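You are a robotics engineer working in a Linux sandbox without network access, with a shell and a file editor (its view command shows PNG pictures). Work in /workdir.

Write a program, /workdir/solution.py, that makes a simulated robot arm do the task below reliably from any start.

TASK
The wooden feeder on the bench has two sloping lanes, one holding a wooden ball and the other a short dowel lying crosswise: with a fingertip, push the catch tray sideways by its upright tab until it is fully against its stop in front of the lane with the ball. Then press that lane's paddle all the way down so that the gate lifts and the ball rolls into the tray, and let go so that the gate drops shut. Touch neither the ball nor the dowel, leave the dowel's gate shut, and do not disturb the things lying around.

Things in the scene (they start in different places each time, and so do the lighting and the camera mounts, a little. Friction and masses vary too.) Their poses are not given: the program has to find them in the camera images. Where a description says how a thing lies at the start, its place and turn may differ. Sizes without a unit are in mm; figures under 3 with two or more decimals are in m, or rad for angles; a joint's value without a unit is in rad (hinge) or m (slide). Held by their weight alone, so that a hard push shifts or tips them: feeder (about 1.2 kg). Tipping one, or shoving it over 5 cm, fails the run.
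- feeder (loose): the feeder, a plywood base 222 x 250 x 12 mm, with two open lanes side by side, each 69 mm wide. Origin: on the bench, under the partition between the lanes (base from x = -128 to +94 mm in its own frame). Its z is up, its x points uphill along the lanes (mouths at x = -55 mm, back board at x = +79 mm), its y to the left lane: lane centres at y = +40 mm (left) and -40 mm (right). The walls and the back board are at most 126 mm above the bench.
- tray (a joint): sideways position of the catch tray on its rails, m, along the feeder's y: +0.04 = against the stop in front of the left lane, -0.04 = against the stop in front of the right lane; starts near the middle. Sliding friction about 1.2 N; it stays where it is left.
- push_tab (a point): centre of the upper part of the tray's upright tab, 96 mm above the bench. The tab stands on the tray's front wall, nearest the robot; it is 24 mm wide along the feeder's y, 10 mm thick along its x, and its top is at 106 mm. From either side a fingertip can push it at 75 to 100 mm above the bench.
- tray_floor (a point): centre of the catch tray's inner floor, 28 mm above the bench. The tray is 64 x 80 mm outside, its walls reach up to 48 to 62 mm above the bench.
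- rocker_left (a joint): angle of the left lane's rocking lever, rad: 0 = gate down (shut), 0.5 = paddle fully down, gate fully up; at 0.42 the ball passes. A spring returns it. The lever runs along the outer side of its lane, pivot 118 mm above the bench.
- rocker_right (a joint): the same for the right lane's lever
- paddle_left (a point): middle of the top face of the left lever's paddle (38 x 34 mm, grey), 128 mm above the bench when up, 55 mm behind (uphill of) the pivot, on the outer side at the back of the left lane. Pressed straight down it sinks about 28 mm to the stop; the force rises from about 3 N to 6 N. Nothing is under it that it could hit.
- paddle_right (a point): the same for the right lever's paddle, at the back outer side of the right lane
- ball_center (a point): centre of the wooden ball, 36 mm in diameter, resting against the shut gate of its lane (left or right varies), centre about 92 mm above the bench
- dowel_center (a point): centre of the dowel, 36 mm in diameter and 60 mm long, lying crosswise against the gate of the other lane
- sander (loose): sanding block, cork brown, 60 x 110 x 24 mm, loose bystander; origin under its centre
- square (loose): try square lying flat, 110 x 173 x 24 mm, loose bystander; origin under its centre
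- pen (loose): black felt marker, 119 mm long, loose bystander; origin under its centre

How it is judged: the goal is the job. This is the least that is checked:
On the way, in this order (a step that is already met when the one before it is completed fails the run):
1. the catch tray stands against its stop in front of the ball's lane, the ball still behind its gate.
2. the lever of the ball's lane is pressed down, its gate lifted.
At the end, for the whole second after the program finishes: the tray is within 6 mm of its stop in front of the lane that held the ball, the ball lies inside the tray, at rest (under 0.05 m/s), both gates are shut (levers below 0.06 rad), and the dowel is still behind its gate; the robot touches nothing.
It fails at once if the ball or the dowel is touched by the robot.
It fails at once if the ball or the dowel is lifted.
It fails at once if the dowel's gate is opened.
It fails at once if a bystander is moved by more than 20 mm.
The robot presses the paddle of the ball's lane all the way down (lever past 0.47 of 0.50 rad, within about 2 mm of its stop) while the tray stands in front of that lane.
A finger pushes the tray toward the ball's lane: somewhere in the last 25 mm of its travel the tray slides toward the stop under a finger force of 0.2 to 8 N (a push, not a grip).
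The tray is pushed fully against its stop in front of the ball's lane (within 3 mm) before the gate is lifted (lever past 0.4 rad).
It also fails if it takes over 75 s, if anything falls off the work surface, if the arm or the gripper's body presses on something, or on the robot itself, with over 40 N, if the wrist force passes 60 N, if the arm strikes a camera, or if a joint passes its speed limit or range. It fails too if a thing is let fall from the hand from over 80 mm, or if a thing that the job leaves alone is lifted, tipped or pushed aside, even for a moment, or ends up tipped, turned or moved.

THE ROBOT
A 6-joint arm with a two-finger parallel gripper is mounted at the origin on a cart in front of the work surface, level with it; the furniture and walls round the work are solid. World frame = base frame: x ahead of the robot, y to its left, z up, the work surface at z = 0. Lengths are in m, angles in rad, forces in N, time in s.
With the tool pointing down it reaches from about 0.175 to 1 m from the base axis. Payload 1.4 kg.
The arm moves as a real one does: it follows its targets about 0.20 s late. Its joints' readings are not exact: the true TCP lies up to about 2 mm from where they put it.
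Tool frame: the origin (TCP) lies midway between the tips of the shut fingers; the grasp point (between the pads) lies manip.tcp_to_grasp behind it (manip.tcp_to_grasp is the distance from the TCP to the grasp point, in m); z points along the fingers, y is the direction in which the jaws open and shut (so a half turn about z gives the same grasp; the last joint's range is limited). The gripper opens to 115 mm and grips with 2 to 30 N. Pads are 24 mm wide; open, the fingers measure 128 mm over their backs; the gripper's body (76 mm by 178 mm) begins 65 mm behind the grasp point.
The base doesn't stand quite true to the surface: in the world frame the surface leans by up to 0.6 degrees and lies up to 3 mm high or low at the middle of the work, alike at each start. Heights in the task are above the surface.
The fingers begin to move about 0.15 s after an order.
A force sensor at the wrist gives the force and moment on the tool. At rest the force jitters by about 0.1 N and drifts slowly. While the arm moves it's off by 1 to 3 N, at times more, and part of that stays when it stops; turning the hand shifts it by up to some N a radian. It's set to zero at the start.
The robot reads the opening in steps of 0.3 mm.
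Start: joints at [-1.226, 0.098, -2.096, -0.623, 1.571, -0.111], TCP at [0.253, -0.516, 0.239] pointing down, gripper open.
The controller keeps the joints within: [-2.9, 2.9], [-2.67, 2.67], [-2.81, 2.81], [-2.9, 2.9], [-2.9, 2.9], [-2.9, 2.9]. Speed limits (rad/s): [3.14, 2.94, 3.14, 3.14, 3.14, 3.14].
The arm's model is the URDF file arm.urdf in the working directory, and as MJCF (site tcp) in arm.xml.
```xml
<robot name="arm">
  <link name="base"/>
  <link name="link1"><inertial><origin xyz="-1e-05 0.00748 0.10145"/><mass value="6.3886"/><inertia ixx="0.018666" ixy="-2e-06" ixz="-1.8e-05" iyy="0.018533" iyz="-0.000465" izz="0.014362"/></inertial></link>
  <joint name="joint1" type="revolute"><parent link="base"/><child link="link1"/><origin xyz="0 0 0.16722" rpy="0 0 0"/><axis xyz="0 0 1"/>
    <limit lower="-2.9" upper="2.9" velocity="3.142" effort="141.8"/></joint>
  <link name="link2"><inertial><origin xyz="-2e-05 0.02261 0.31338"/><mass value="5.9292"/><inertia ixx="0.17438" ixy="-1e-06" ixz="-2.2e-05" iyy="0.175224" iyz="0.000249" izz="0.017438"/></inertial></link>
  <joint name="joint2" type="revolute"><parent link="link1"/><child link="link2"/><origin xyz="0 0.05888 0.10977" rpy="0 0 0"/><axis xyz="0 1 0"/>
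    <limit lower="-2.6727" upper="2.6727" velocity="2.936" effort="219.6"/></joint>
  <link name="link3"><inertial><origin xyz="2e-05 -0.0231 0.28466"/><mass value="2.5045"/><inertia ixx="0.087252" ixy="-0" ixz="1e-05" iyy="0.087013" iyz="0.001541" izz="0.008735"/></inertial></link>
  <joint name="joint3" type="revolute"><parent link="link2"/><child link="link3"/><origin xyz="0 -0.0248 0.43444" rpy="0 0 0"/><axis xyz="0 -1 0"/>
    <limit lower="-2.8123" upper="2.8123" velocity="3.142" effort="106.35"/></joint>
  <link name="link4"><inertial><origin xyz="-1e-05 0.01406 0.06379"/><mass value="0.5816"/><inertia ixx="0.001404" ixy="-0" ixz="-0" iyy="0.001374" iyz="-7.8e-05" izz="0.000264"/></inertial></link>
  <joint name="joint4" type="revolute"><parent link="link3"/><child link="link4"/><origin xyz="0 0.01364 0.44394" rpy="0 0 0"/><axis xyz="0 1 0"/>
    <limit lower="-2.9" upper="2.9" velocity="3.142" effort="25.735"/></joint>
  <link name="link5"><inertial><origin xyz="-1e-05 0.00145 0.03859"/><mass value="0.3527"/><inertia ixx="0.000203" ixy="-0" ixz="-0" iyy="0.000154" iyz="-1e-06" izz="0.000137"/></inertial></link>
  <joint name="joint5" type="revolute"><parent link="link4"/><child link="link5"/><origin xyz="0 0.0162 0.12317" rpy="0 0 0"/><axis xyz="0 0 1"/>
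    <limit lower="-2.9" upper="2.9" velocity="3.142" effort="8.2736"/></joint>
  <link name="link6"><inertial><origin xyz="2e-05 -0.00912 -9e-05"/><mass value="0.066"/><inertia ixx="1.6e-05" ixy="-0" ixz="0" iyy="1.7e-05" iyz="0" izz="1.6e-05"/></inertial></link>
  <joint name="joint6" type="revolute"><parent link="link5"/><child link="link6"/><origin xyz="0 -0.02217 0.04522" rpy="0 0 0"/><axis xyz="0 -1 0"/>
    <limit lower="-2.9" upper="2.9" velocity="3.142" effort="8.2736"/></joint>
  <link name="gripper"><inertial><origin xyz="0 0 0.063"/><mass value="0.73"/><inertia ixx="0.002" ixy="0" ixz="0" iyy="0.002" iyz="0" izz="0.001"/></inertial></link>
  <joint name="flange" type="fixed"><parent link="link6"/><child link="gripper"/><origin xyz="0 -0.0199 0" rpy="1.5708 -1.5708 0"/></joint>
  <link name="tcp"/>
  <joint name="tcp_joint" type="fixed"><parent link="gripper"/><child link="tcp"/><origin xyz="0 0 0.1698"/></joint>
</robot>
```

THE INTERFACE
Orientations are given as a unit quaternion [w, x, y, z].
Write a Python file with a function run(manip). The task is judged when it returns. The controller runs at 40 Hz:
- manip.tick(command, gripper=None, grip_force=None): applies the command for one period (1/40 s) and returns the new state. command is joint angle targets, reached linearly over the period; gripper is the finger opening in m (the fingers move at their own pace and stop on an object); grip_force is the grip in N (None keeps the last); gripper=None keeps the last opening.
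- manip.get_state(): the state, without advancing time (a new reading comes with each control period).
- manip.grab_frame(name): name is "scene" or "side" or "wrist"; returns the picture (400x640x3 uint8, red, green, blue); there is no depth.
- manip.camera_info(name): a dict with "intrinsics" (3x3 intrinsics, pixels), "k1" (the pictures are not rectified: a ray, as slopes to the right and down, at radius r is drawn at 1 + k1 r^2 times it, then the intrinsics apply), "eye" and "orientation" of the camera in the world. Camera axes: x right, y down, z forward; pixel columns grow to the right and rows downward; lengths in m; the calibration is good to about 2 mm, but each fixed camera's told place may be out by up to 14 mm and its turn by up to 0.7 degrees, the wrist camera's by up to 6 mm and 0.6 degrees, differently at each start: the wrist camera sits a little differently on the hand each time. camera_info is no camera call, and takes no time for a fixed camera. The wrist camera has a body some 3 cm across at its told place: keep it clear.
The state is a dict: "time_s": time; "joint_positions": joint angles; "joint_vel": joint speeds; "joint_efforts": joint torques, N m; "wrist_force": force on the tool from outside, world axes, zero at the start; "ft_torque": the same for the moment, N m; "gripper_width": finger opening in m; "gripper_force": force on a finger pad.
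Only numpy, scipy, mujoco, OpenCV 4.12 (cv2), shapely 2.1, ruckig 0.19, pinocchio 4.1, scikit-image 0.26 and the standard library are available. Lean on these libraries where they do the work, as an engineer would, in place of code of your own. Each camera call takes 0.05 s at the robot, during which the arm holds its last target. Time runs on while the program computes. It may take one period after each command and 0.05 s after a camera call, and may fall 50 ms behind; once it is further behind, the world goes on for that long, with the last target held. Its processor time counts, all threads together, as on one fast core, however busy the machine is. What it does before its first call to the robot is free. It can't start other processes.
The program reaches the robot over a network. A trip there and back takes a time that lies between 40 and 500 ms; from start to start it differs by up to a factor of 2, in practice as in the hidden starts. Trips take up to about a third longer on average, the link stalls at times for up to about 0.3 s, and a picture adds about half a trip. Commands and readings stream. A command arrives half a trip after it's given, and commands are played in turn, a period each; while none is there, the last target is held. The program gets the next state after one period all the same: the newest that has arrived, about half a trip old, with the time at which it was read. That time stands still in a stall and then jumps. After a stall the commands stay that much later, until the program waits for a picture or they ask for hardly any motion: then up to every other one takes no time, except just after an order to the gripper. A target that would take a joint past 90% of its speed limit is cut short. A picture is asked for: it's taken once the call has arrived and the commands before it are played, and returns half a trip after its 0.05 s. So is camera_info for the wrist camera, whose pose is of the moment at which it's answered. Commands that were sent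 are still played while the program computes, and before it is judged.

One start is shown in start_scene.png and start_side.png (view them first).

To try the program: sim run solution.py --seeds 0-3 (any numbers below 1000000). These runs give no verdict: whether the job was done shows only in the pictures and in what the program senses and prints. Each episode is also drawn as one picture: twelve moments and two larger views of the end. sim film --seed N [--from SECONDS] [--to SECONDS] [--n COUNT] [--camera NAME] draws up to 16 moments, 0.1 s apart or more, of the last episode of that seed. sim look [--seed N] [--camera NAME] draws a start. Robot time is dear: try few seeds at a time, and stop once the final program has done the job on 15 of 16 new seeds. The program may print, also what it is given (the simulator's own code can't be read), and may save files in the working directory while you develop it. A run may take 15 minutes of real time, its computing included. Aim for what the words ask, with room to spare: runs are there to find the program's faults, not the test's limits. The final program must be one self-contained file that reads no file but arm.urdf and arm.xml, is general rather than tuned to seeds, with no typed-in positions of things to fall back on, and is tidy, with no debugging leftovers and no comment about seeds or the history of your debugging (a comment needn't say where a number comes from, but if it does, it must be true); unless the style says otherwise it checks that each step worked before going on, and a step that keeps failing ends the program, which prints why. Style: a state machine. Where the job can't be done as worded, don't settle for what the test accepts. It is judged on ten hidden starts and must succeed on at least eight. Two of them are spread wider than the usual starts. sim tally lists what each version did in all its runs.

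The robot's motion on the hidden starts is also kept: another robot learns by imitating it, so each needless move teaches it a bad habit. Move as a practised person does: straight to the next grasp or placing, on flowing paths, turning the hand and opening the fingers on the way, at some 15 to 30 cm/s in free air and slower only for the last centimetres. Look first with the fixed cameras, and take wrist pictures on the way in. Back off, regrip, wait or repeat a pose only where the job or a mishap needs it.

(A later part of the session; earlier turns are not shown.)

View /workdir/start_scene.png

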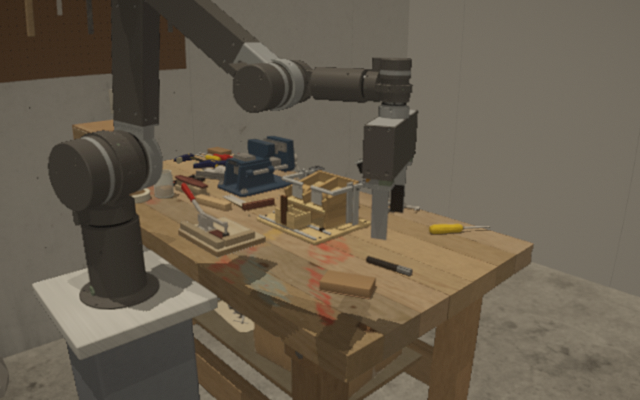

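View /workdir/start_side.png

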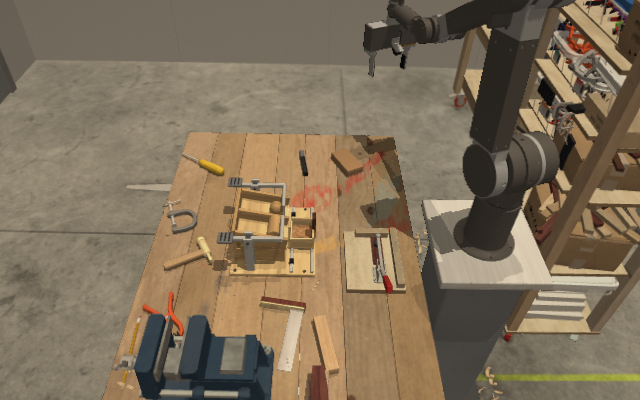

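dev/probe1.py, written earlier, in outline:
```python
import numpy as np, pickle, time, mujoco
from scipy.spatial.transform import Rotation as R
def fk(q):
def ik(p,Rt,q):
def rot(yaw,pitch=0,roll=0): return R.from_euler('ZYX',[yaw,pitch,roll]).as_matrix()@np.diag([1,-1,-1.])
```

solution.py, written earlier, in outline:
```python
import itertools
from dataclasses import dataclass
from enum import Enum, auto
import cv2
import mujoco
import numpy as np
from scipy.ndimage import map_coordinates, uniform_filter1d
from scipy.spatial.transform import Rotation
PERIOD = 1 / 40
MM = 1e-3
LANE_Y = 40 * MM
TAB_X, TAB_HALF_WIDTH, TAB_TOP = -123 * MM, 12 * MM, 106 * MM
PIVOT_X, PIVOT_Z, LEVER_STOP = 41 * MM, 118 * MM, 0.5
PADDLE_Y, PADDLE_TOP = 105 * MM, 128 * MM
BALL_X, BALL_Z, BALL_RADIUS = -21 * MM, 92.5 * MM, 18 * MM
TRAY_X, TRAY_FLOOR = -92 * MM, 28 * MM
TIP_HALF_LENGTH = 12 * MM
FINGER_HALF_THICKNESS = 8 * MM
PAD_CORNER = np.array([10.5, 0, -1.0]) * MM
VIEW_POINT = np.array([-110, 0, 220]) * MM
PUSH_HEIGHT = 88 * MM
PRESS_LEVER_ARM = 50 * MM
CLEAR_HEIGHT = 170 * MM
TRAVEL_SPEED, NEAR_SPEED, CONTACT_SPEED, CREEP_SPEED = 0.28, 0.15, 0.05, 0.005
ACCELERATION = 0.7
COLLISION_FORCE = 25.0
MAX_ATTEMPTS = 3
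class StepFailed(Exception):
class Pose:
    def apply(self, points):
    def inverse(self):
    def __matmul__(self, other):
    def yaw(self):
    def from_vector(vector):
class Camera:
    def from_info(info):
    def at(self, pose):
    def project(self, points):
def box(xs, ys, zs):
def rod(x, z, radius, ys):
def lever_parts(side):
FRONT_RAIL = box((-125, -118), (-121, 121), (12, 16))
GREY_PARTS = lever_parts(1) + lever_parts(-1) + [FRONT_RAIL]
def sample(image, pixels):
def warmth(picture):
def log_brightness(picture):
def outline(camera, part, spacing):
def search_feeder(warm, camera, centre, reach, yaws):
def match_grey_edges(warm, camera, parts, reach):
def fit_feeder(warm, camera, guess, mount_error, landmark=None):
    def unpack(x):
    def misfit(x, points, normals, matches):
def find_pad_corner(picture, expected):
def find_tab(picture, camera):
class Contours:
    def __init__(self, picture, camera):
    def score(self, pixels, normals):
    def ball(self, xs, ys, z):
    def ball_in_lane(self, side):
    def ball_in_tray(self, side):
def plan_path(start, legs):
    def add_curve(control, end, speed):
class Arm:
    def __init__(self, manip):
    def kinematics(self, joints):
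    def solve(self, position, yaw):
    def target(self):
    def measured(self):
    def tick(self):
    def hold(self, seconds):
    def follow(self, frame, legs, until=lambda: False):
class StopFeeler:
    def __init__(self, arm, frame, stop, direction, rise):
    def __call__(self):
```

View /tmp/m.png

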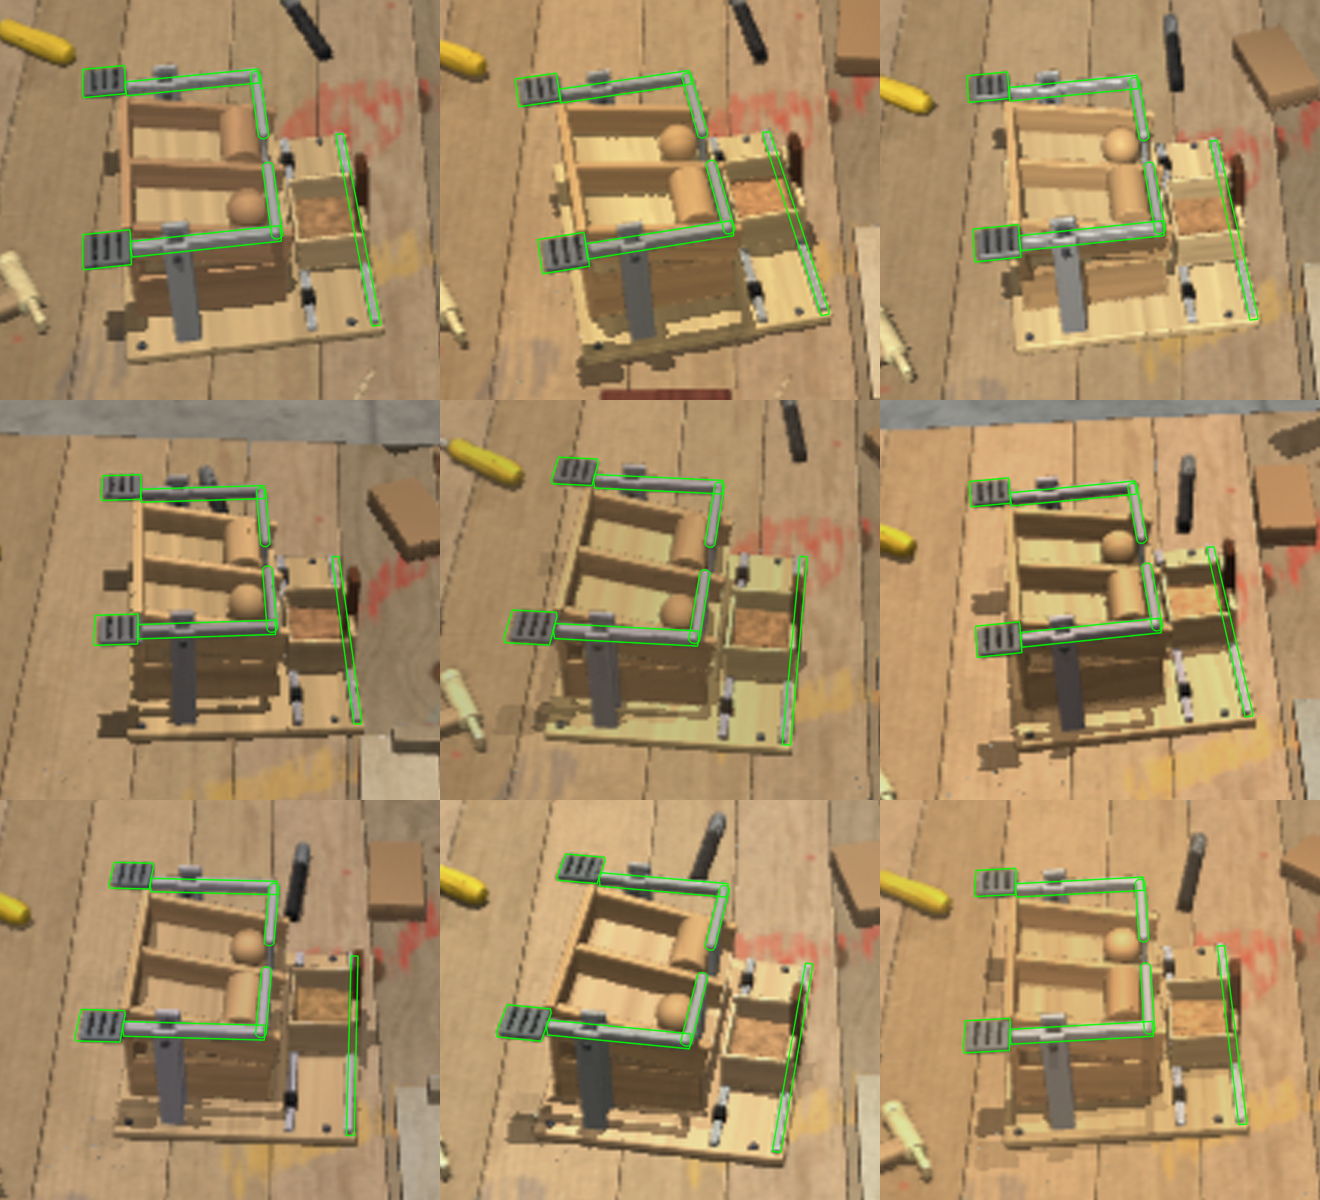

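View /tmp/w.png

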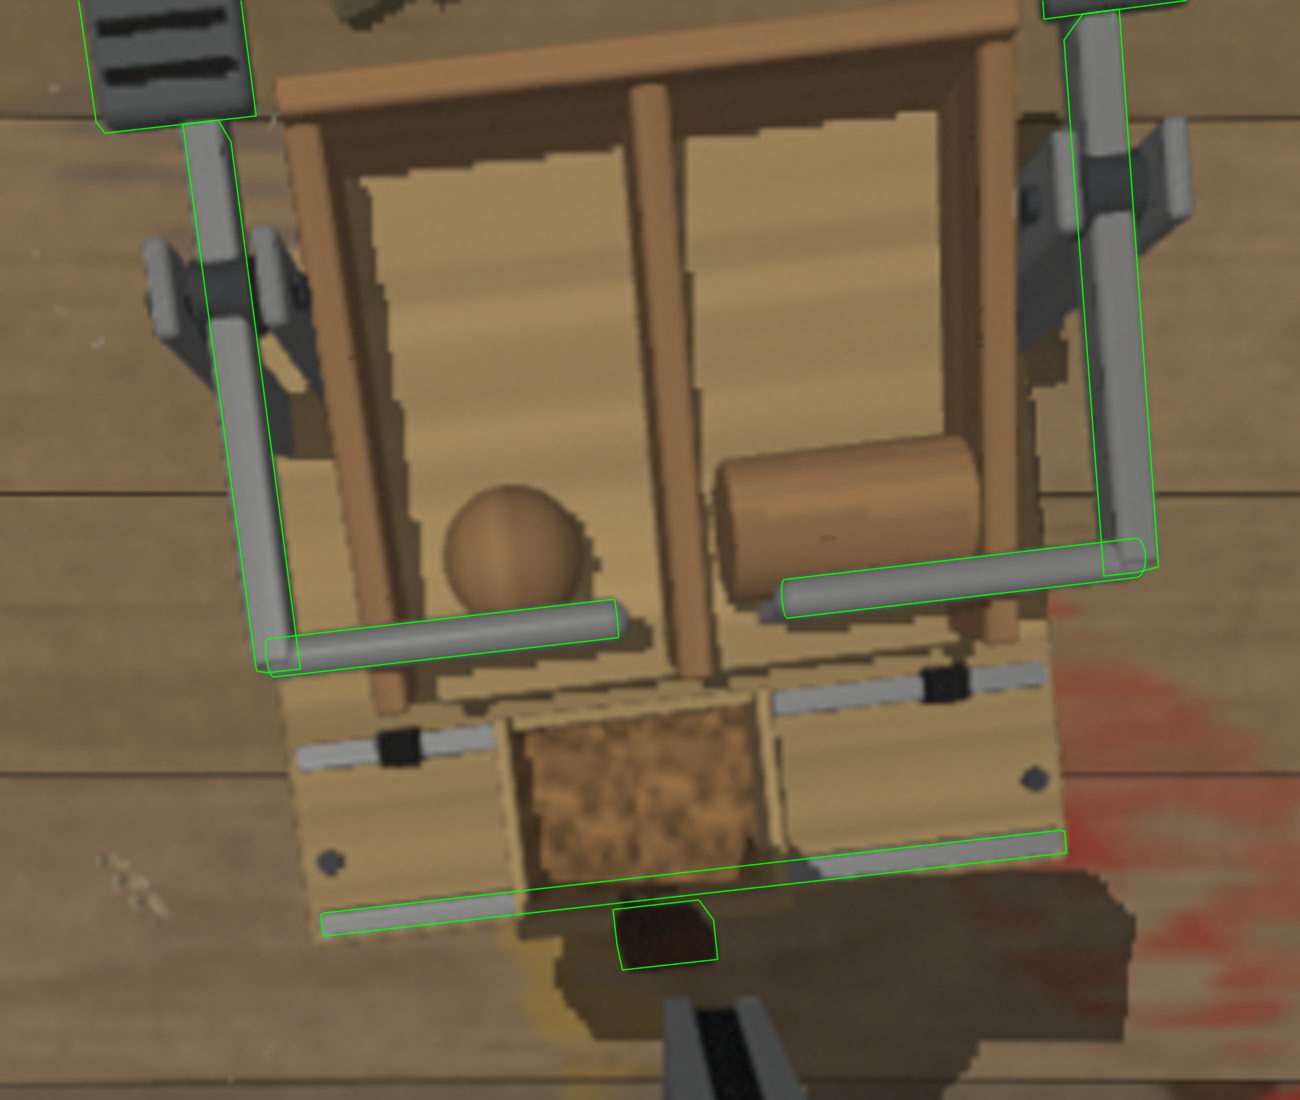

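```bash
cd /workdir; cat > dev/rec.py <<'E'
import sys,pickle,time
sys.path.insert(0,'/workdir')
import numpy as np, solution
class Rec:
    def __init__(s,m): s.m=m;s.log=[];s.pics=[];s.info={};s.note=None
    def get_state(s): return s.m.get_state()
    def tick(s,c,**k):
        st=s.m.tick(c,**k);s.log.append((np.array(c),st));return st
    def camera_info(s,n): s.info[n]=s.m.camera_info(n);s.info[n+'_state']=s.m.get_state();return s.info[n]
    def grab_frame(s,n):
        im=s.m.grab_frame(n);s.pics.append((n,im,len(s.log),s.m.get_state()));return im
def run(m):
    r=Rec(m)
    try: solution.run(r)
    finally:
        name=f'/workdir/data/r_{time.time_ns()}.pkl';print(name)
        pickle.dump(dict(log=r.log,pics=r.pics,info=r.info,note=r.note),open(name,'wb'))
E
cat > dev/tr.py <<'E'
import sys,pickle,glob;sys.path[:0]=['.','dev']
from solution import *
from probe1 import fk
np.set_printoptions(precision=1,suppress=True,linewidth=150,floatmode='fixed')
d=pickle.load(open(sys.argv[1],'rb'));F=Pose(*d['note']['feeder']);I=F.inverse();print(d['note'])
for k,(c,s) in enumerate(d['log']):
    m=I.apply(fk(s['joint_positions'])[0])*1e3
    if m[2]<135 and k%2==0: print(k,f"{s['time_s']:.2f}",I.apply(fk(c)[0])*1e3,m,I.rotation@s['wrist_force'])
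E
sim run dev/rec.py --seeds 0-1; for f in data/r_*; do python dev/tr.py $f; done
```

```text
seed 0: ran (18.44 s, 0.05 s of it while the program computed)
  peaks (forces smoothed over 0.04 s; joint_speed as a share of its limit): {'wrist_N': 18.47, 'joint_speed': 0.23}
  printed:
    numpy/_core/fromnumeric.py:3860: RuntimeWarning: Mean of empty slice.
      return _methods._mean(a, axis=axis, dtype=dtype,
    numpy/_core/_methods.py:144: RuntimeWarning: invalid value encountered in scalar divide
      ret = ret.dtype.type(ret / rcount)
    (np.float64(0.591), np.float64(0.036000000000000004), np.float64(0.06981317007977318)) [ 0.59453273  0.01366757 -0.00100614] 0.11686414467583073
    [0.59861453 0.01854236 0.00088256] 0.1146580303305545 0.015 {1: np.float64(0.8222547208072857), -1: np.float64(0.4002178690483949)}
    /workdir/data/r_1799214284568456711.pkl
seed 1: ran (17.92 s, 0.05 s of it while the program computed)
  peaks (forces smoothed over 0.04 s; joint_speed as a share of its limit): {'wrist_N': 18.34, 'joint_speed': 0.23}
  printed:
    numpy/_core/fromnumeric.py:3860: RuntimeWarning: Mean of empty slice.
      return _methods._mean(a, axis=axis, dtype=dtype,
    numpy/_core/_methods.py:144: RuntimeWarning: invalid value encountered in scalar divide
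      ret = ret.dtype.type(ret / rcount)
    (np.float64(0.57), np.float64(0.0), np.float64(0.13962634015954636)) [ 5.69986561e-01 -7.26460438e-03 -3.59923751e-04] 0.17848451570978272
    [0.57448675 0.00320155 0.00091427] 0.17882465999853966 -0.0055 {1: np.float64(0.45101367702001155), -1: np.float64(0.8351552257597842)}
    /workdir/data/r_1799214283803694042.pkl
seed 0 drawn, picture: /workdir/pics/film_5_0.png
seed 1 drawn, picture: /workdir/pics/film_5_1.png
2 run
{'feeder': (array([[ 1.0, -0.2, -0.0],
       [ 0.2,  1.0, -0.0],
       [ 0.0, -0.0,  1.0]]), array([0.6, 0.0, 0.0])), 'side': -1, 'tray': np.float64(-0.0055)}
156 4.84 [-123.0   18.0   88.3] [-122.1   23.1  132.1] [ 2.2  3.8 -0.1]
158 4.88 [-123.0   15.0   88.0] [-122.7   24.4  124.8] [ 1.8  3.3 -0.2]
160 4.92 [-123.0   12.4   88.0] [-123.1   25.2  118.3] [ 1.5  3.7 -0.8]
162 4.97 [-123.0    9.9   88.0] [-123.4   25.9  111.5] [1.5 3.3 0.2]
164 5.02 [-123.0    7.4   88.0] [-123.5   26.1  106.6] [1.7 3.3 0.5]
166 5.10 [-123.0    4.9   88.0] [-123.6   25.8   98.2] [ 2.1  4.1 -0.1]
168 5.15 [-123.0    2.4   88.0] [-123.7   24.8   94.3] [1.8 3.7 0.0]
170 5.19 [-123.0   -0.1   88.0] [-123.8   23.3   91.8] [1.9 3.6 0.2]
172 5.22 [-123.0   -2.6   88.0] [-124.0   21.7   90.3] [ 2.0  4.1 -0.2]
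174 5.25 [-123.0   -5.1   88.0] [-124.1   20.5   89.5] [ 1.7  4.0 -0.8]
176 5.34 [-123.0   -7.6   88.0] [-123.9   15.5   88.4] [ 1.4  3.3 -0.1]
178 5.38 [-123.0  -10.1   88.0] [-123.6   13.6   88.5] [0.6 4.1 0.1]
180 5.44 [-123.0  -12.5   88.0] [-123.5   10.1   88.6] [ 0.5  4.9 -0.8]
182 5.48 [-123.0  -14.4   88.0] [-123.3    8.0   88.6] [ 0.7  5.1 -0.8]
184 5.53 [-123.0  -15.4   88.0] [-123.2    5.3   88.7] [ 0.8  5.0 -0.2]
186 5.58 [-123.0  -15.8   88.0] [-123.1    2.7   88.7] [0.3 5.0 0.1]
188 5.65 [-123.0  -16.1   88.0] [-122.9   -0.8   88.6] [0.4 5.0 0.1]
190 5.67 [-123.0  -16.3   88.0] [-122.8   -2.1   88.6] [0.5 5.2 0.5]
192 5.74 [-123.0  -16.6   88.0] [-122.7   -5.5   88.6] [0.3 5.2 0.8]
194 5.78 [-123.0  -16.8   88.0] [-122.6   -7.6   88.6] [0.5 4.8 0.5]
196 5.83 [-123.0  -17.1   88.0] [-122.5   -9.9   88.5] [0.5 4.8 0.8]
198 5.88 [-123.0  -17.3   88.0] [-122.5  -11.9   88.5] [0.5 4.9 0.9]
200 5.93 [-123.0  -17.6   88.0] [-122.5  -13.4   88.5] [0.8 4.9 1.2]
202 5.99 [-123.0  -17.8   88.0] [-122.5  -14.6   88.5] [0.5 4.7 1.4]
204 6.04 [-123.0  -18.1   88.0] [-122.5  -15.3   88.4] [1.3 4.6 1.5]
206 6.09 [-123.0  -18.3   88.0] [-122.5  -15.8   88.4] [1.7 4.9 1.6]
208 6.13 [-123.0  -18.6   88.0] [-122.5  -16.1   88.4] [1.9 4.9 1.4]
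210 6.18 [-123.0  -18.8   88.0] [-122.5  -16.4   88.4] [1.9 4.8 1.3]
212 6.24 [-123.0  -19.1   88.0] [-122.6  -16.7   88.4] [2.1 5.0 1.3]
214 6.29 [-123.0  -19.3   88.0] [-122.6  -17.0   88.3] [2.2 5.0 1.2]
216 6.33 [-123.0  -19.6   88.0] [-122.6  -17.2   88.3] [2.1 5.0 1.0]
218 6.38 [-123.0  -19.8   88.0] [-122.7  -17.4   88.2] [2.1 5.0 1.0]
220 6.43 [-123.0  -20.1   88.0] [-122.8  -17.7   88.2] [2.5 5.1 1.1]
222 6.49 [-123.0  -20.3   88.0] [-122.8  -18.0   88.1] [2.5 4.8 0.9]
224 6.54 [-123.0  -20.6   88.0] [-122.8  -18.3   88.1] [2.6 5.0 1.0]
226 6.59 [-123.0  -20.8   88.0] [-122.9  -18.5   88.1] [2.7 4.9 1.0]
228 6.64 [-123.0  -21.1   88.0] [-122.9  -18.8   88.1] [2.8 4.8 1.1]
230 6.69 [-123.0  -21.3   88.0] [-122.9  -19.1   88.0] [2.6 4.9 1.3]
232 6.74 [-123.0  -21.6   88.0] [-122.9  -19.3   88.0] [2.8 4.7 1.1]
234 6.79 [-123.0  -21.8   88.0] [-122.9  -19.6   88.0] [2.8 4.8 0.9]
236 6.83 [-123.0  -22.1   88.0] [-123.0  -19.8   88.0] [2.8 5.0 0.9]
238 6.89 [-123.0  -22.3   88.0] [-123.0  -20.1   88.0] [2.9 4.8 1.0]
240 6.95 [-123.0  -22.6   88.0] [-123.0  -20.4   88.0] [2.9 5.0 1.1]
242 6.99 [-123.0  -22.8   88.0] [-123.0  -20.6   88.0] [3.1 4.9 1.0]
244 7.04 [-123.0  -23.1   88.0] [-123.0  -20.8   88.0] [3.1 4.8 1.0]
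246 7.09 [-123.0  -23.3   88.0] [-122.9  -21.0   88.0] [2.9 6.4 1.9]
248 7.11 [-123.0  -23.6   88.0] [-122.9  -21.0   88.0] [2.8 6.4 1.9]
250 7.15 [-123.0  -23.8   88.0] [-123.0  -21.2   88.0] [2.8 6.4 1.9]
252 7.23 [-123.0  -24.1   88.0] [-123.0  -21.6   88.0] [2.7 6.2 1.8]
254 7.28 [-123.0  -24.3   88.0] [-122.9  -21.9   88.0] [2.6 6.2 1.8]
256 7.34 [-123.0  -24.5   88.0] [-123.0  -22.2   88.0] [2.4 6.4 2.0]
258 7.40 [-123.0  -24.7   88.0] [-123.0  -22.5   88.0] [2.6 6.2 2.0]
260 7.44 [-123.0  -24.8   88.0] [-122.9  -22.7   88.0] [2.4 6.4 2.0]
262 7.49 [-123.0  -24.9   88.0] [-123.0  -23.0   88.0] [2.5 6.4 2.0]
264 7.53 [-123.0  -25.0   88.0] [-123.0  -23.2   88.0] [2.4 6.4 1.8]
266 7.58 [-123.0  -25.0   88.0] [-123.0  -23.5   88.0] [2.5 6.4 2.0]
268 7.62 [-123.0  -25.0   88.0] [-123.0  -23.7   88.0] [2.6 6.5 1.8]
270 7.66 [-123.0  -25.0   88.0] [-123.0  -23.9   88.0] [2.5 6.3 2.0]
272 7.71 [-123.0  -25.0   88.0] [-123.0  -24.1   88.0] [2.8 6.4 2.0]
274 7.78 [-123.0  -25.0   88.0] [-123.0  -24.4   88.0] [2.8 6.3 2.2]
276 7.83 [-123.0  -25.0   88.0] [-123.0  -24.6   88.0] [2.7 6.4 2.1]
278 7.86 [-123.0  -25.0   88.0] [-123.0  -24.7   88.0] [2.8 6.3 2.0]
280 7.92 [-123.0  -25.0   88.0] [-123.0  -24.8   88.0] [2.7 6.3 2.1]
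282 7.99 [-123.0  -25.0   88.0] [-123.0  -24.9   88.0] [2.9 6.3 2.2]
284 8.04 [-123.0  -25.0   88.0] [-123.0  -24.9   88.0] [2.8 6.2 2.1]
286 8.09 [-123.0  -25.0   88.0] [-123.0  -24.9   88.0] [2.9 6.2 2.1]
288 8.14 [-123.0  -25.0   88.0] [-123.0  -25.0   88.0] [2.9 6.3 2.1]
290 8.19 [-123.0  -25.0   88.0] [-123.0  -25.0   88.0] [2.9 6.4 2.1]
292 8.60 [-123.0  -24.8   88.0] [-123.0  -25.0   88.0] [2.9 6.5 2.1]
294 8.67 [-123.0  -23.7   88.0] [-123.0  -25.0   88.0] [2.9 6.5 2.2]
296 8.70 [-123.0  -21.8   88.0] [-123.0  -25.0   88.0] [2.9 6.5 2.2]
298 8.75 [-123.0  -19.3   88.0] [-123.0  -25.0   88.0] [2.9 6.4 2.2]
300 8.82 [-123.0  -16.7   88.2] [-123.0  -25.0   88.0] [2.9 6.4 2.3]
302 8.88 [-123.0  -14.3   89.0] [-123.0  -25.0   88.0] [2.9 6.5 2.3]
304 8.92 [-123.0  -12.7   91.1] [-123.0  -25.0   88.0] [2.9 6.5 2.2]
306 8.97 [-123.0  -12.1   94.8] [-123.0  -25.0   88.0] [2.9 6.1 2.1]
308 9.02 [-123.0  -12.0  100.3] [-123.0  -24.9   88.0] [2.2 3.5 0.4]
310 9.07 [-123.0  -12.0  107.1] [-123.0  -24.0   87.9] [2.0 3.1 0.2]
312 9.12 [-123.0  -12.0  114.5] [-123.2  -21.9   87.5] [1.5 3.2 0.3]
314 9.18 [-123.0  -12.0  122.0] [-123.5  -19.6   87.4] [ 2.0  3.4 -0.1]
316 9.22 [-122.9  -12.0  129.7] [-123.8  -17.7   87.7] [1.9 3.6 0.1]
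318 9.25 [-122.3  -12.3  137.9] [-124.0  -16.2   88.4] [ 2.0  3.7 -0.2]
320 9.30 [-120.6  -13.0  146.2] [-124.3  -14.5   90.3] [ 2.0  4.0 -0.5]
322 9.32 [-117.8  -14.1  153.5] [-124.4  -13.9   91.8] [ 1.7  3.7 -0.4]
324 9.39 [-113.8  -15.8  159.3] [-124.6  -12.6   97.3] [ 1.4  3.5 -1.0]
326 9.43 [-108.7  -17.9  163.8] [-124.7  -12.3  101.0] [ 1.6  3.7 -0.6]
328 9.47 [-102.2  -20.6  167.0] [-124.5  -12.0  107.3] [ 1.5  3.5 -0.6]
330 9.57 [-94.0 -23.9 169.0] [-123.8  -12.0  120.6] [1.9 3.8 0.2]
332 9.62 [-84.2 -28.0 169.9] [-123.1  -12.2  128.3] [1.1 3.6 0.2]
396 11.18 [ 103.0 -105.0  109.2] [ 101.4 -104.0  133.9] [1.6 3.4 0.2]
398 11.26 [ 103.0 -105.0  107.4] [ 102.3 -104.5  129.7] [-0.2  4.6  2.2]
400 11.32 [ 103.0 -105.0  106.5] [ 102.9 -104.7  126.9] [-0.8  6.1  3.8]
402 11.37 [ 103.0 -105.0  106.2] [ 103.2 -104.7  125.2] [-0.4  6.0  4.5]
404 11.40 [ 103.0 -105.0  106.0] [ 103.4 -104.8  123.7] [-0.7  6.1  4.3]
406 11.47 [ 103.0 -105.0  105.7] [ 103.5 -104.8  120.4] [-0.3  6.4  4.9]
408 11.51 [ 103.0 -105.0  105.5] [ 103.6 -104.9  118.2] [-0.6  6.0  5.1]
410 11.55 [ 103.0 -105.0  105.2] [ 103.6 -104.9  116.0] [-1.3  5.8  6.1]
412 11.60 [ 103.0 -105.0  105.0] [ 103.5 -104.9  113.5] [-1.6  5.6  5.8]
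414 11.67 [ 103.0 -105.0  104.7] [ 103.5 -105.0  110.8] [-1.5  4.4  6.0]
416 11.72 [ 103.0 -105.0  104.5] [ 103.5 -105.1  109.4] [-1.1  4.4  6.3]
418 11.74 [ 103.0 -105.0  104.2] [ 103.6 -105.1  108.9] [-0.7  4.6  6.3]
420 11.79 [ 103.0 -105.0  104.0] [ 103.6 -105.2  108.2] [-0.8  4.8  6.3]
422 11.88 [ 103.0 -105.0  103.7] [ 103.8 -105.3  107.6] [-1.0  4.6  6.6]
424 11.92 [ 103.0 -105.0  103.5] [ 103.9 -105.3  107.4] [-0.9  4.7  6.6]
426 11.97 [ 103.0 -105.0  103.2] [ 104.0 -105.4  107.2] [-0.6  4.3  6.6]
428 12.02 [ 103.0 -105.0  103.0] [ 104.0 -105.4  106.9] [-0.5  4.2  6.5]
430 12.06 [ 103.0 -105.0  102.7] [ 104.0 -105.4  106.8] [-0.6  4.4  6.8]
432 12.09 [ 103.0 -105.0  102.5] [ 104.0 -105.4  106.6] [-0.5  4.3  6.6]
434 12.12 [ 103.0 -105.0  102.2] [ 104.0 -105.4  106.4] [-0.6  4.3  6.6]
436 12.20 [ 103.0 -105.0  102.0] [ 104.0 -105.4  106.1] [-0.8  4.5  6.8]
438 12.27 [ 103.0 -105.0  101.7] [ 104.1 -105.4  105.8] [-0.7  4.4  6.8]
440 12.32 [ 103.0 -105.0  101.5] [ 104.1 -105.4  105.5] [-0.6  4.2  6.8]
442 12.37 [ 103.0 -105.0  101.2] [ 104.1 -105.4  105.3] [-0.7  4.2  6.9]
444 12.42 [ 103.0 -105.0  101.0] [ 104.1 -105.5  105.0] [-0.8  4.2  7.2]
446 12.46 [ 103.0 -105.0  100.7] [ 104.1 -105.5  104.9] [-0.8  4.2  7.2]
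448 12.50 [ 103.0 -105.0  100.5] [ 104.1 -105.5  104.7] [-0.6  4.3  7.3]
450 12.57 [ 103.0 -105.0  100.2] [ 104.2 -105.5  104.4] [-0.6  4.3  7.4]
452 12.62 [ 103.0 -105.0  100.0] [ 104.2 -105.5  104.1] [-0.5  4.3  7.4]
454 12.64 [ 103.0 -105.0   99.7] [ 104.2 -105.5  104.0] [-0.7  4.4  7.4]
456 12.69 [ 103.0 -105.0   99.5] [ 104.2 -105.5  103.8] [-0.7  4.4  7.6]
458 12.77 [ 103.0 -105.0   99.2] [ 104.2 -105.5  103.4] [-0.7  4.2  7.5]
460 12.82 [ 103.0 -105.0   99.0] [ 104.2 -105.6  103.2] [-0.7  4.2  7.3]
462 12.86 [ 103.0 -105.0   98.7] [ 104.3 -105.6  103.0] [-0.9  4.6  8.2]
464 12.92 [ 103.0 -105.0   98.5] [ 104.4 -105.6  102.9] [-1.0  4.9  9.2]
466 12.95 [ 103.0 -105.0   98.2] [ 104.4 -105.7  102.8] [-1.2  5.1  9.8]
468 12.99 [ 103.0 -105.0   98.0] [ 104.5 -105.7  102.8] [-1.2  5.0 10.0]
470 13.07 [ 103.0 -105.0   97.7] [ 104.6 -105.7  102.6] [-1.4  5.3 11.0]
472 13.12 [ 103.0 -105.0   97.5] [ 104.7 -105.8  102.6] [-2.0  5.7 12.0]
474 13.17 [ 103.0 -105.0   97.5] [ 104.8 -105.8  102.5] [-1.8  5.8 12.4]
476 13.19 [ 103.0 -105.0   97.5] [ 104.9 -105.8  102.4] [-2.1  5.8 12.7]
478 13.22 [ 103.0 -105.0   97.5] [ 104.9 -105.8  102.4] [-1.9  5.8 13.0]
480 13.31 [ 103.0 -105.0   97.5] [ 105.1 -105.9  102.2] [-1.9  6.2 14.0]
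482 13.36 [ 103.0 -105.0   97.5] [ 105.2 -105.9  102.1] [-2.2  6.2 14.8]
484 13.42 [ 103.0 -105.0   97.5] [ 105.3 -106.0  102.0] [-3.1  6.5 16.1]
486 13.46 [ 103.0 -105.0   97.5] [ 105.4 -106.0  102.0] [-2.5  6.5 16.3]
488 13.52 [ 103.0 -105.0   97.5] [ 105.4 -106.0  101.9] [-2.4  6.6 16.6]
490 13.57 [ 103.0 -105.0   97.5] [ 105.5 -106.0  101.9] [-2.9  6.7 17.2]
492 13.62 [ 103.0 -105.0   97.5] [ 105.5 -106.0  101.9] [-3.2  6.8 17.4]
494 13.66 [ 103.0 -105.0   97.5] [ 105.5 -106.0  101.8] [-3.3  6.9 17.4]
496 13.70 [ 103.0 -105.0   97.5] [ 105.5 -106.0  101.8] [-3.3  6.9 17.3]
498 14.46 [ 103.0 -105.0   97.7] [ 105.5 -106.0  101.8] [-3.5  7.0 17.4]
500 14.55 [ 103.0 -105.0   98.8] [ 105.5 -106.0  101.8] [-3.5  7.0 17.5]
502 14.59 [ 103.0 -105.0  101.3] [ 105.5 -106.1  101.8] [-3.4  7.0 17.5]
504 14.63 [ 103.0 -105.0  104.9] [ 105.5 -106.0  101.8] [-3.4  6.8 17.4]
506 14.69 [ 103.0 -105.0  108.9] [ 105.5 -106.0  101.8] [-3.5  6.9 17.4]
508 14.74 [ 103.0 -105.0  112.9] [ 105.5 -106.0  101.8] [-3.5  6.9 17.6]
510 14.78 [ 103.0 -105.0  116.9] [ 105.5 -106.1  101.8] [-3.4  6.9 17.5]
512 14.84 [ 103.0 -105.0  120.9] [ 105.5 -106.0  101.8] [-3.4  7.0 17.5]
514 14.89 [ 103.0 -105.0  124.9] [ 105.5 -106.0  101.9] [-1.6  6.3 16.0]
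516 14.95 [ 103.0 -105.0  128.9] [ 105.2 -105.9  102.4] [5.0 3.3 6.5]
518 14.99 [ 103.0 -105.0  133.3] [ 104.8 -105.8  103.2] [6.2 1.4 4.2]
520 15.03 [ 103.0 -105.0  138.6] [ 104.6 -105.8  104.3] [6.0 0.8 3.8]
522 15.07 [ 103.0 -105.0  145.3] [ 104.2 -105.8  106.8] [6.1 1.1 3.9]
524 15.13 [ 103.0 -105.0  152.7] [ 103.8 -105.7  110.6] [5.6 1.0 3.4]
526 15.18 [ 103.0 -105.0  160.1] [ 103.6 -105.6  113.7] [5.6 1.1 2.9]
528 15.23 [ 103.0 -105.0  167.1] [ 103.5 -105.6  118.5] [5.3 1.6 2.7]
530 15.30 [ 103.0 -105.0  172.8] [ 103.3 -105.5  124.0] [4.4 1.5 2.6]
532 15.34 [ 103.0 -105.0  176.8] [ 103.0 -105.4  127.4] [3.3 0.7 2.2]
534 15.39 [ 103.0 -105.0  179.0] [ 102.3 -105.0  131.2] [2.2 3.6 0.1]
{'feeder': (array([[ 1.0, -0.1, -0.0],
       [ 0.1,  1.0, -0.0],
       [ 0.0,  0.0,  1.0]]), array([0.6, 0.0, 0.0])), 'side': 1, 'tray': np.float64(0.015)}
164 5.12 [-123.0   -3.1   88.0] [-122.5  -15.4  126.9] [-5.9 -1.6 -0.7]
166 5.19 [-123.0   -0.6   88.0] [-123.3  -15.9  115.0] [-5.6 -2.6 -0.4]
168 5.25 [-123.0    1.9   88.0] [-123.5  -16.0  107.7] [-5.4 -2.7 -0.0]
170 5.30 [-123.0    4.4   88.0] [-123.5  -16.0  102.4] [-4.7 -1.9 -0.5]
172 5.35 [-123.0    6.9   88.0] [-123.6  -15.6   97.7] [-5.1 -1.8  0.3]
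174 5.39 [-123.0    9.4   88.0] [-123.7  -14.6   94.4] [-5.2 -1.5 -0.6]
176 5.43 [-123.0   11.9   88.0] [-123.9  -13.0   91.9] [-5.2 -2.1 -0.5]
178 5.48 [-123.0   14.0   88.0] [-123.8  -10.6   90.0] [-5.4 -1.9 -0.4]
180 5.53 [-123.0   15.2   88.0] [-123.6   -8.1   89.1] [-5.1 -1.9 -0.1]
182 5.57 [-123.0   15.7   88.0] [-123.4   -6.3   88.9] [-5.5 -1.9  0.1]
184 5.62 [-123.0   16.0   88.0] [-123.2   -4.0   89.0] [-7.0 -2.7  0.0]
186 5.69 [-123.0   16.2   88.0] [-123.0   -0.2   88.9] [-6.5 -3.2  0.6]
188 5.76 [-123.0   16.5   88.0] [-122.8    3.2   88.8] [-6.4 -3.2  0.7]
190 5.79 [-123.0   16.7   88.0] [-122.8    4.9   88.8] [-6.4 -3.3  0.9]
192 5.84 [-123.0   17.0   88.0] [-122.7    7.5   88.7] [-6.0 -3.2  0.7]
194 5.90 [-123.0   17.2   88.0] [-122.6   10.1   88.6] [-6.1 -3.5  1.4]
196 5.95 [-123.0   17.5   88.0] [-122.6   12.0   88.6] [-5.4 -3.0  1.2]
198 5.99 [-123.0   17.7   88.0] [-122.6   13.2   88.5] [-5.4 -2.5  1.3]
200 6.04 [-123.0   18.0   88.0] [-122.5   14.3   88.5] [-5.5 -2.7  1.4]
202 6.10 [-123.0   18.2   88.0] [-122.6   15.1   88.5] [-5.4 -2.4  1.2]
204 6.15 [-123.0   18.5   88.0] [-122.6   15.6   88.4] [-5.3 -2.6  1.3]
206 6.20 [-123.0   18.7   88.0] [-122.6   16.0   88.4] [-5.0 -2.8  1.4]
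208 6.25 [-123.0   19.0   88.0] [-122.6   16.3   88.4] [-5.0 -2.9  1.2]
210 6.29 [-123.0   19.2   88.0] [-122.6   16.5   88.4] [-4.8 -3.0  1.2]
212 6.34 [-123.0   19.5   88.0] [-122.6   16.8   88.4] [-4.5 -2.8  1.2]
214 6.39 [-123.0   19.7   88.0] [-122.6   17.1   88.4] [-4.4 -2.9  1.2]
216 6.45 [-123.0   20.0   88.0] [-122.7   17.4   88.3] [-4.3 -2.8  1.0]
218 6.50 [-123.0   20.2   88.0] [-122.7   17.7   88.3] [-4.4 -2.8  1.2]
220 6.55 [-123.0   20.5   88.0] [-122.7   18.0   88.2] [-4.5 -2.9  1.0]
222 6.59 [-123.0   20.7   88.0] [-122.8   18.2   88.2] [-4.3 -2.8  1.0]
224 6.63 [-123.0   21.0   88.0] [-122.8   18.4   88.2] [-4.3 -2.7  1.0]
226 6.67 [-123.0   21.2   88.0] [-122.8   18.7   88.2] [-4.3 -2.7  1.2]
228 6.75 [-123.0   21.5   88.0] [-122.9   19.0   88.1] [-4.3 -2.7  1.1]
230 6.78 [-123.0   21.7   88.0] [-122.9   19.1   88.1] [-4.4 -4.2  1.3]
232 6.83 [-123.0   22.0   88.0] [-122.9   19.3   88.1] [-4.5 -4.2  1.4]
234 6.89 [-123.0   22.2   88.0] [-122.9   19.5   88.1] [-4.6 -4.2  1.7]
236 6.95 [-123.0   22.5   88.0] [-122.8   19.8   88.1] [-4.6 -4.2  1.8]
238 7.00 [-123.0   22.7   88.0] [-122.8   20.1   88.1] [-4.5 -4.2  1.9]
240 7.05 [-123.0   23.0   88.0] [-122.8   20.3   88.1] [-4.5 -4.6  2.1]
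242 7.11 [-123.0   23.2   88.0] [-122.8   20.6   88.1] [-4.6 -4.3  2.3]
244 7.16 [-123.0   23.5   88.0] [-122.8   20.9   88.1] [-4.4 -4.3  2.8]
246 7.21 [-123.0   23.7   88.0] [-122.8   21.2   88.1] [-4.5 -4.4  2.7]
248 7.23 [-123.0   24.0   88.0] [-122.8   21.3   88.1] [-4.3 -4.3  2.6]
250 7.29 [-123.0   24.2   88.0] [-122.8   21.6   88.1] [-4.4 -4.6  2.7]
252 7.34 [-123.0   24.5   88.0] [-122.8   21.9   88.1] [-4.2 -4.9  2.9]
254 7.39 [-123.0   24.6   88.0] [-122.8   22.1   88.1] [-4.3 -4.8  3.3]
256 7.45 [-123.0   24.7   88.0] [-122.8   22.4   88.0] [-4.2 -5.0  3.3]
258 7.50 [-123.0   24.9   88.0] [-122.8   22.7   88.0] [-4.1 -5.0  3.5]
260 7.55 [-123.0   25.0   88.0] [-122.8   23.0   88.0] [-4.0 -4.9  3.7]
262 7.60 [-123.0   25.0   88.0] [-122.8   23.2   88.0] [-3.9 -5.0  3.5]
264 7.65 [-123.0   25.0   88.0] [-122.8   23.5   88.0] [-3.9 -5.0  3.6]
266 7.70 [-123.0   25.0   88.0] [-122.9   23.8   88.0] [-3.8 -4.8  3.4]
268 7.74 [-123.0   25.0   88.0] [-122.9   24.0   88.0] [-3.8 -4.6  3.4]
270 7.80 [-123.0   25.0   88.0] [-122.9   24.2   87.9] [-3.6 -4.7  3.7]
272 7.85 [-123.0   25.0   88.0] [-122.9   24.4   87.9] [-3.7 -4.9  3.5]
274 7.90 [-123.0   25.0   88.0] [-123.0   24.6   87.9] [-3.6 -4.6  3.5]
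276 7.94 [-123.0   25.0   88.0] [-123.0   24.7   87.9] [-3.6 -4.7  3.5]
278 7.99 [-123.0   25.0   88.0] [-123.0   24.8   87.9] [-3.6 -4.8  2.9]
280 8.00 [-123.0   25.0   88.0] [-123.0   24.9   87.9] [-3.6 -4.6  2.9]
282 8.05 [-123.0   25.0   88.0] [-123.0   25.0   87.9] [-3.2 -4.4  2.4]
284 8.11 [-123.0   25.0   88.0] [-123.0   25.0   87.9] [-3.0 -4.4  2.3]
286 8.20 [-123.0   25.0   88.0] [-123.0   25.1   87.9] [-3.1 -4.3  2.0]
288 8.65 [-123.0   24.9   88.0] [-123.0   25.1   88.0] [-2.9 -4.2  1.4]
290 8.70 [-123.0   24.4   88.0] [-123.0   25.1   88.0] [-2.8 -4.1  1.3]
292 8.73 [-123.0   22.8   88.0] [-123.0   25.1   88.0] [-2.7 -4.1  1.4]
294 8.80 [-123.0   20.5   88.0] [-123.0   25.1   88.0] [-2.8 -4.1  1.3]
296 8.85 [-123.0   18.0   88.0] [-123.1   25.1   87.9] [-2.7 -4.1  1.3]
298 8.90 [-123.0   15.4   88.5] [-123.1   25.1   88.0] [-2.8 -4.0  1.2]
300 8.95 [-123.0   13.3   89.9] [-123.0   25.1   88.0] [-2.8 -4.0  1.3]
302 8.99 [-123.0   12.3   92.7] [-123.1   25.1   88.0] [-2.7 -4.0  1.3]
304 9.03 [-123.0   12.0   97.3] [-123.0   25.1   88.0] [-2.7 -4.1  1.3]
306 9.10 [-123.0   12.0  103.5] [-123.4   24.9   87.7] [-5.1 -1.5 -0.0]
308 9.16 [-123.0   12.0  110.7] [-123.9   23.8   87.4] [-5.0 -1.2 -0.0]
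310 9.21 [-123.0   12.0  118.2] [-124.0   22.2   87.4] [-5.4 -1.8 -0.2]
312 9.22 [-123.0   12.0  125.8] [-124.0   21.9   87.4] [-5.4 -1.8 -0.2]
314 9.27 [-122.7   12.1  133.7] [-124.2   19.8   87.4] [-4.9 -1.5  0.2]
316 9.35 [-121.6   12.6  142.1] [-124.8   16.6   88.2] [-4.7 -1.6 -0.6]
318 9.40 [-119.4   13.5  150.0] [-124.9   15.1   90.0] [-5.7 -1.7 -0.3]
320 9.43 [-116.0   14.9  156.5] [-124.9   14.5   91.5] [-5.3 -1.6 -0.2]
322 9.45 [-111.4   16.8  161.7] [-124.8   14.0   93.4] [-5.1 -1.6 -0.3]
324 9.54 [-105.6   19.2  165.6] [-124.0   12.8  103.2] [-5.0 -1.7 -0.9]
326 9.59 [-98.3  22.2 168.2] [-123.6   12.5  109.5] [-4.4 -1.9  0.3]
328 9.65 [-89.3  25.9 169.6] [-123.3   12.4  117.1] [-4.9 -2.4 -0.0]
330 9.70 [-78.6  30.3 170.0] [-123.1   12.3  124.1] [-5.0 -1.5 -0.4]
332 9.75 [-66.5  35.2 170.0] [-122.4   12.2  131.3] [-5.4 -2.1 -0.1]
396 11.35 [103.0 105.0 106.9] [102.2 104.5 130.2] [-5.5 -1.4 -0.0]
398 11.39 [103.0 105.0 106.4] [102.6 104.5 128.4] [-8.0 -1.9  3.3]
400 11.44 [103.0 105.0 106.1] [103.0 104.5 126.3] [-8.1 -2.7  3.3]
402 11.50 [103.0 105.0 105.9] [103.4 104.5 123.7] [-8.1 -2.7  3.7]
404 11.55 [103.0 105.0 105.6] [103.5 104.5 121.4] [-8.0 -2.7  4.7]
406 11.60 [103.0 105.0 105.4] [103.7 104.5 118.8] [-8.3 -2.9  5.5]
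408 11.64 [103.0 105.0 105.1] [103.7 104.6 116.6] [-8.2 -3.2  6.3]
410 11.69 [103.0 105.0 104.9] [103.6 104.6 114.0] [-8.4 -3.3  6.4]
412 11.72 [103.0 105.0 104.6] [103.5 104.6 112.4] [-8.1 -3.1  6.5]
414 11.78 [103.0 105.0 104.4] [103.5 104.6 110.5] [-8.1 -2.7  6.5]
416 11.81 [103.0 105.0 104.1] [103.5 104.7 109.5] [-8.0 -2.5  6.3]
418 11.91 [103.0 105.0 103.9] [103.7 104.7 107.9] [-7.5 -2.4  6.5]
420 11.94 [103.0 105.0 103.6] [103.7 104.7 107.7] [-7.3 -2.3  6.2]
422 11.99 [103.0 105.0 103.4] [103.8 104.8 107.4] [-7.4 -2.3  6.4]
424 12.03 [103.0 105.0 103.1] [103.9 104.8 107.3] [-7.5 -2.5  6.1]
426 12.09 [103.0 105.0 102.9] [104.0 104.8 107.0] [-7.3 -2.2  6.5]
428 12.14 [103.0 105.0 102.6] [104.0 104.8 106.7] [-7.6 -2.3  6.5]
430 12.19 [103.0 105.0 102.4] [104.0 104.8 106.5] [-7.7 -2.3  6.5]
432 12.25 [103.0 105.0 102.1] [104.0 104.8 106.2] [-7.4 -1.9  6.5]
434 12.30 [103.0 105.0 101.9] [104.0 104.8 106.0] [-7.7 -1.9  6.5]
436 12.35 [103.0 105.0 101.6] [104.1 104.8 105.7] [-7.7 -1.8  6.8]
438 12.37 [103.0 105.0 101.4] [104.1 104.8 105.6] [-7.7 -1.9  6.8]
440 12.42 [103.0 105.0 101.1] [104.1 104.8 105.4] [-7.8 -1.8  6.7]
442 12.51 [103.0 105.0 100.9] [104.1 104.8 105.0] [-7.5 -1.8  6.8]
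444 12.56 [103.0 105.0 100.6] [104.1 104.9 104.7] [-7.6 -1.8  6.9]
446 12.57 [103.0 105.0 100.4] [104.1 104.8 104.7] [-7.3 -1.8  6.9]
448 12.62 [103.0 105.0 100.1] [104.1 104.9 104.4] [-7.4 -1.8  6.9]
450 12.70 [103.0 105.0  99.9] [104.2 104.9 104.1] [-7.4 -2.0  6.9]
452 12.75 [103.0 105.0  99.6] [104.2 104.9 103.8] [-7.6 -1.8  7.1]
454 12.80 [103.0 105.0  99.4] [104.2 104.9 103.6] [-7.3 -1.7  7.0]
456 12.85 [103.0 105.0  99.1] [104.2 104.9 103.4] [-7.3 -1.8  7.1]
458 12.88 [103.0 105.0  98.9] [104.2 104.9 103.2] [-7.2 -1.8  7.1]
460 12.96 [103.0 105.0  98.6] [104.3 104.9 102.9] [-7.1 -2.0  7.2]
462 12.99 [103.0 105.0  98.4] [104.3 104.9 102.7] [-7.1 -2.1  7.2]
464 13.03 [103.0 105.0  98.1] [104.3 104.9 102.5] [-7.1 -2.0  7.6]
466 13.10 [103.0 105.0  97.9] [104.4 104.9 102.4] [-7.7 -1.8  8.8]
468 13.15 [103.0 105.0  97.6] [104.5 104.9 102.3] [-8.0 -1.9  9.6]
470 13.20 [103.0 105.0  97.4] [104.6 104.9 102.2] [-7.9 -1.9 10.0]
472 13.25 [103.0 105.0  97.1] [104.7 104.9 102.1] [-8.2 -1.9 10.5]
474 13.28 [103.0 105.0  96.9] [104.7 104.9 102.1] [-8.7 -1.9 10.9]
476 13.32 [103.0 105.0  96.6] [104.8 104.9 102.0] [-8.6 -2.1 11.3]
478 13.38 [103.0 105.0  96.6] [104.9 104.9 101.9] [-8.8 -1.8 12.1]
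480 13.44 [103.0 105.0  96.6] [105.1 104.9 101.8] [-9.2 -1.6 13.0]
482 13.50 [103.0 105.0  96.6] [105.2 104.9 101.7] [-9.4 -1.7 13.7]
484 13.55 [103.0 105.0  96.6] [105.3 104.9 101.6] [-9.6 -1.6 14.4]
486 13.61 [103.0 105.0  96.6] [105.4 104.9 101.5] [-9.8 -1.7 15.2]
488 13.64 [103.0 105.0  96.6] [105.5 104.9 101.4] [-10.1  -1.9  15.6]
490 13.69 [103.0 105.0  96.6] [105.6 104.9 101.3] [-10.6  -1.8  16.8]
492 13.72 [103.0 105.0  96.6] [105.6 104.9 101.3] [-9.7 -1.9 16.2]
494 13.77 [103.0 105.0  96.6] [105.7 104.9 101.2] [-10.2  -2.1  17.1]
496 13.85 [103.0 105.0  96.6] [105.8 104.9 101.1] [-10.1  -2.1  17.2]
498 13.90 [103.0 105.0  96.6] [105.8 104.9 101.1] [-10.2  -2.0  17.6]
500 13.95 [103.0 105.0  96.6] [105.8 104.9 101.1] [-10.4  -2.0  17.7]
502 14.88 [103.0 105.0  96.8] [105.8 104.9 101.1] [-10.6  -2.0  17.7]
504 14.93 [103.0 105.0  97.9] [105.8 104.9 101.1] [-10.5  -2.0  17.7]
506 14.95 [103.0 105.0 100.4] [105.8 104.9 101.1] [-10.6  -2.0  17.7]
508 15.03 [103.0 105.0 104.0] [105.9 104.9 101.1] [-10.6  -2.0  17.8]
510 15.07 [103.0 105.0 108.0] [105.8 104.9 101.1] [-10.6  -2.0  17.7]
512 15.12 [103.0 105.0 112.0] [105.8 104.9 101.1] [-10.6  -2.0  17.8]
514 15.17 [103.0 105.0 116.0] [105.8 104.9 101.1] [-10.6  -2.0  17.8]
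516 15.22 [103.0 105.0 120.0] [105.8 104.9 101.1] [-10.5  -2.0  17.7]
518 15.27 [103.0 105.0 124.0] [105.8 104.9 101.1] [-10.3  -2.0  17.7]
520 15.32 [103.0 105.0 128.0] [105.7 104.9 101.4] [-5.3 -1.9 11.7]
522 15.37 [103.0 105.0 132.3] [105.4 104.9 101.9] [-0.7 -1.8  4.1]
524 15.42 [103.0 105.0 137.4] [104.7 105.2 103.1] [-1.1 -0.5  4.1]
526 15.45 [103.0 105.0 143.8] [104.4 105.3 104.4] [-0.8  0.3  3.8]
528 15.50 [103.0 105.0 151.1] [103.9 105.4 107.1] [-1.1  0.0  3.7]
530 15.55 [103.0 105.0 158.5] [103.6 105.5 110.6] [-1.6 -0.2  2.9]
532 15.62 [103.0 105.0 165.6] [103.6 105.5 115.8] [-0.4  0.0  3.7]
534 15.67 [103.0 105.0 171.7] [103.6 105.5 119.7] [-0.8  0.3  2.9]
536 15.72 [103.0 105.0 176.0] [103.5 105.5 123.3] [-1.6  0.6  3.5]
538 15.77 [103.0 105.0 178.7] [103.1 105.5 126.7] [-2.6  0.4  2.6]
540 15.82 [103.0 105.0 179.8] [102.1 105.1 130.8] [-5.2 -2.0 -0.4]
542 15.88 [103.0 105.0 180.0] [101.1 105.1 134.8] [-5.0 -1.6 -0.7]
```

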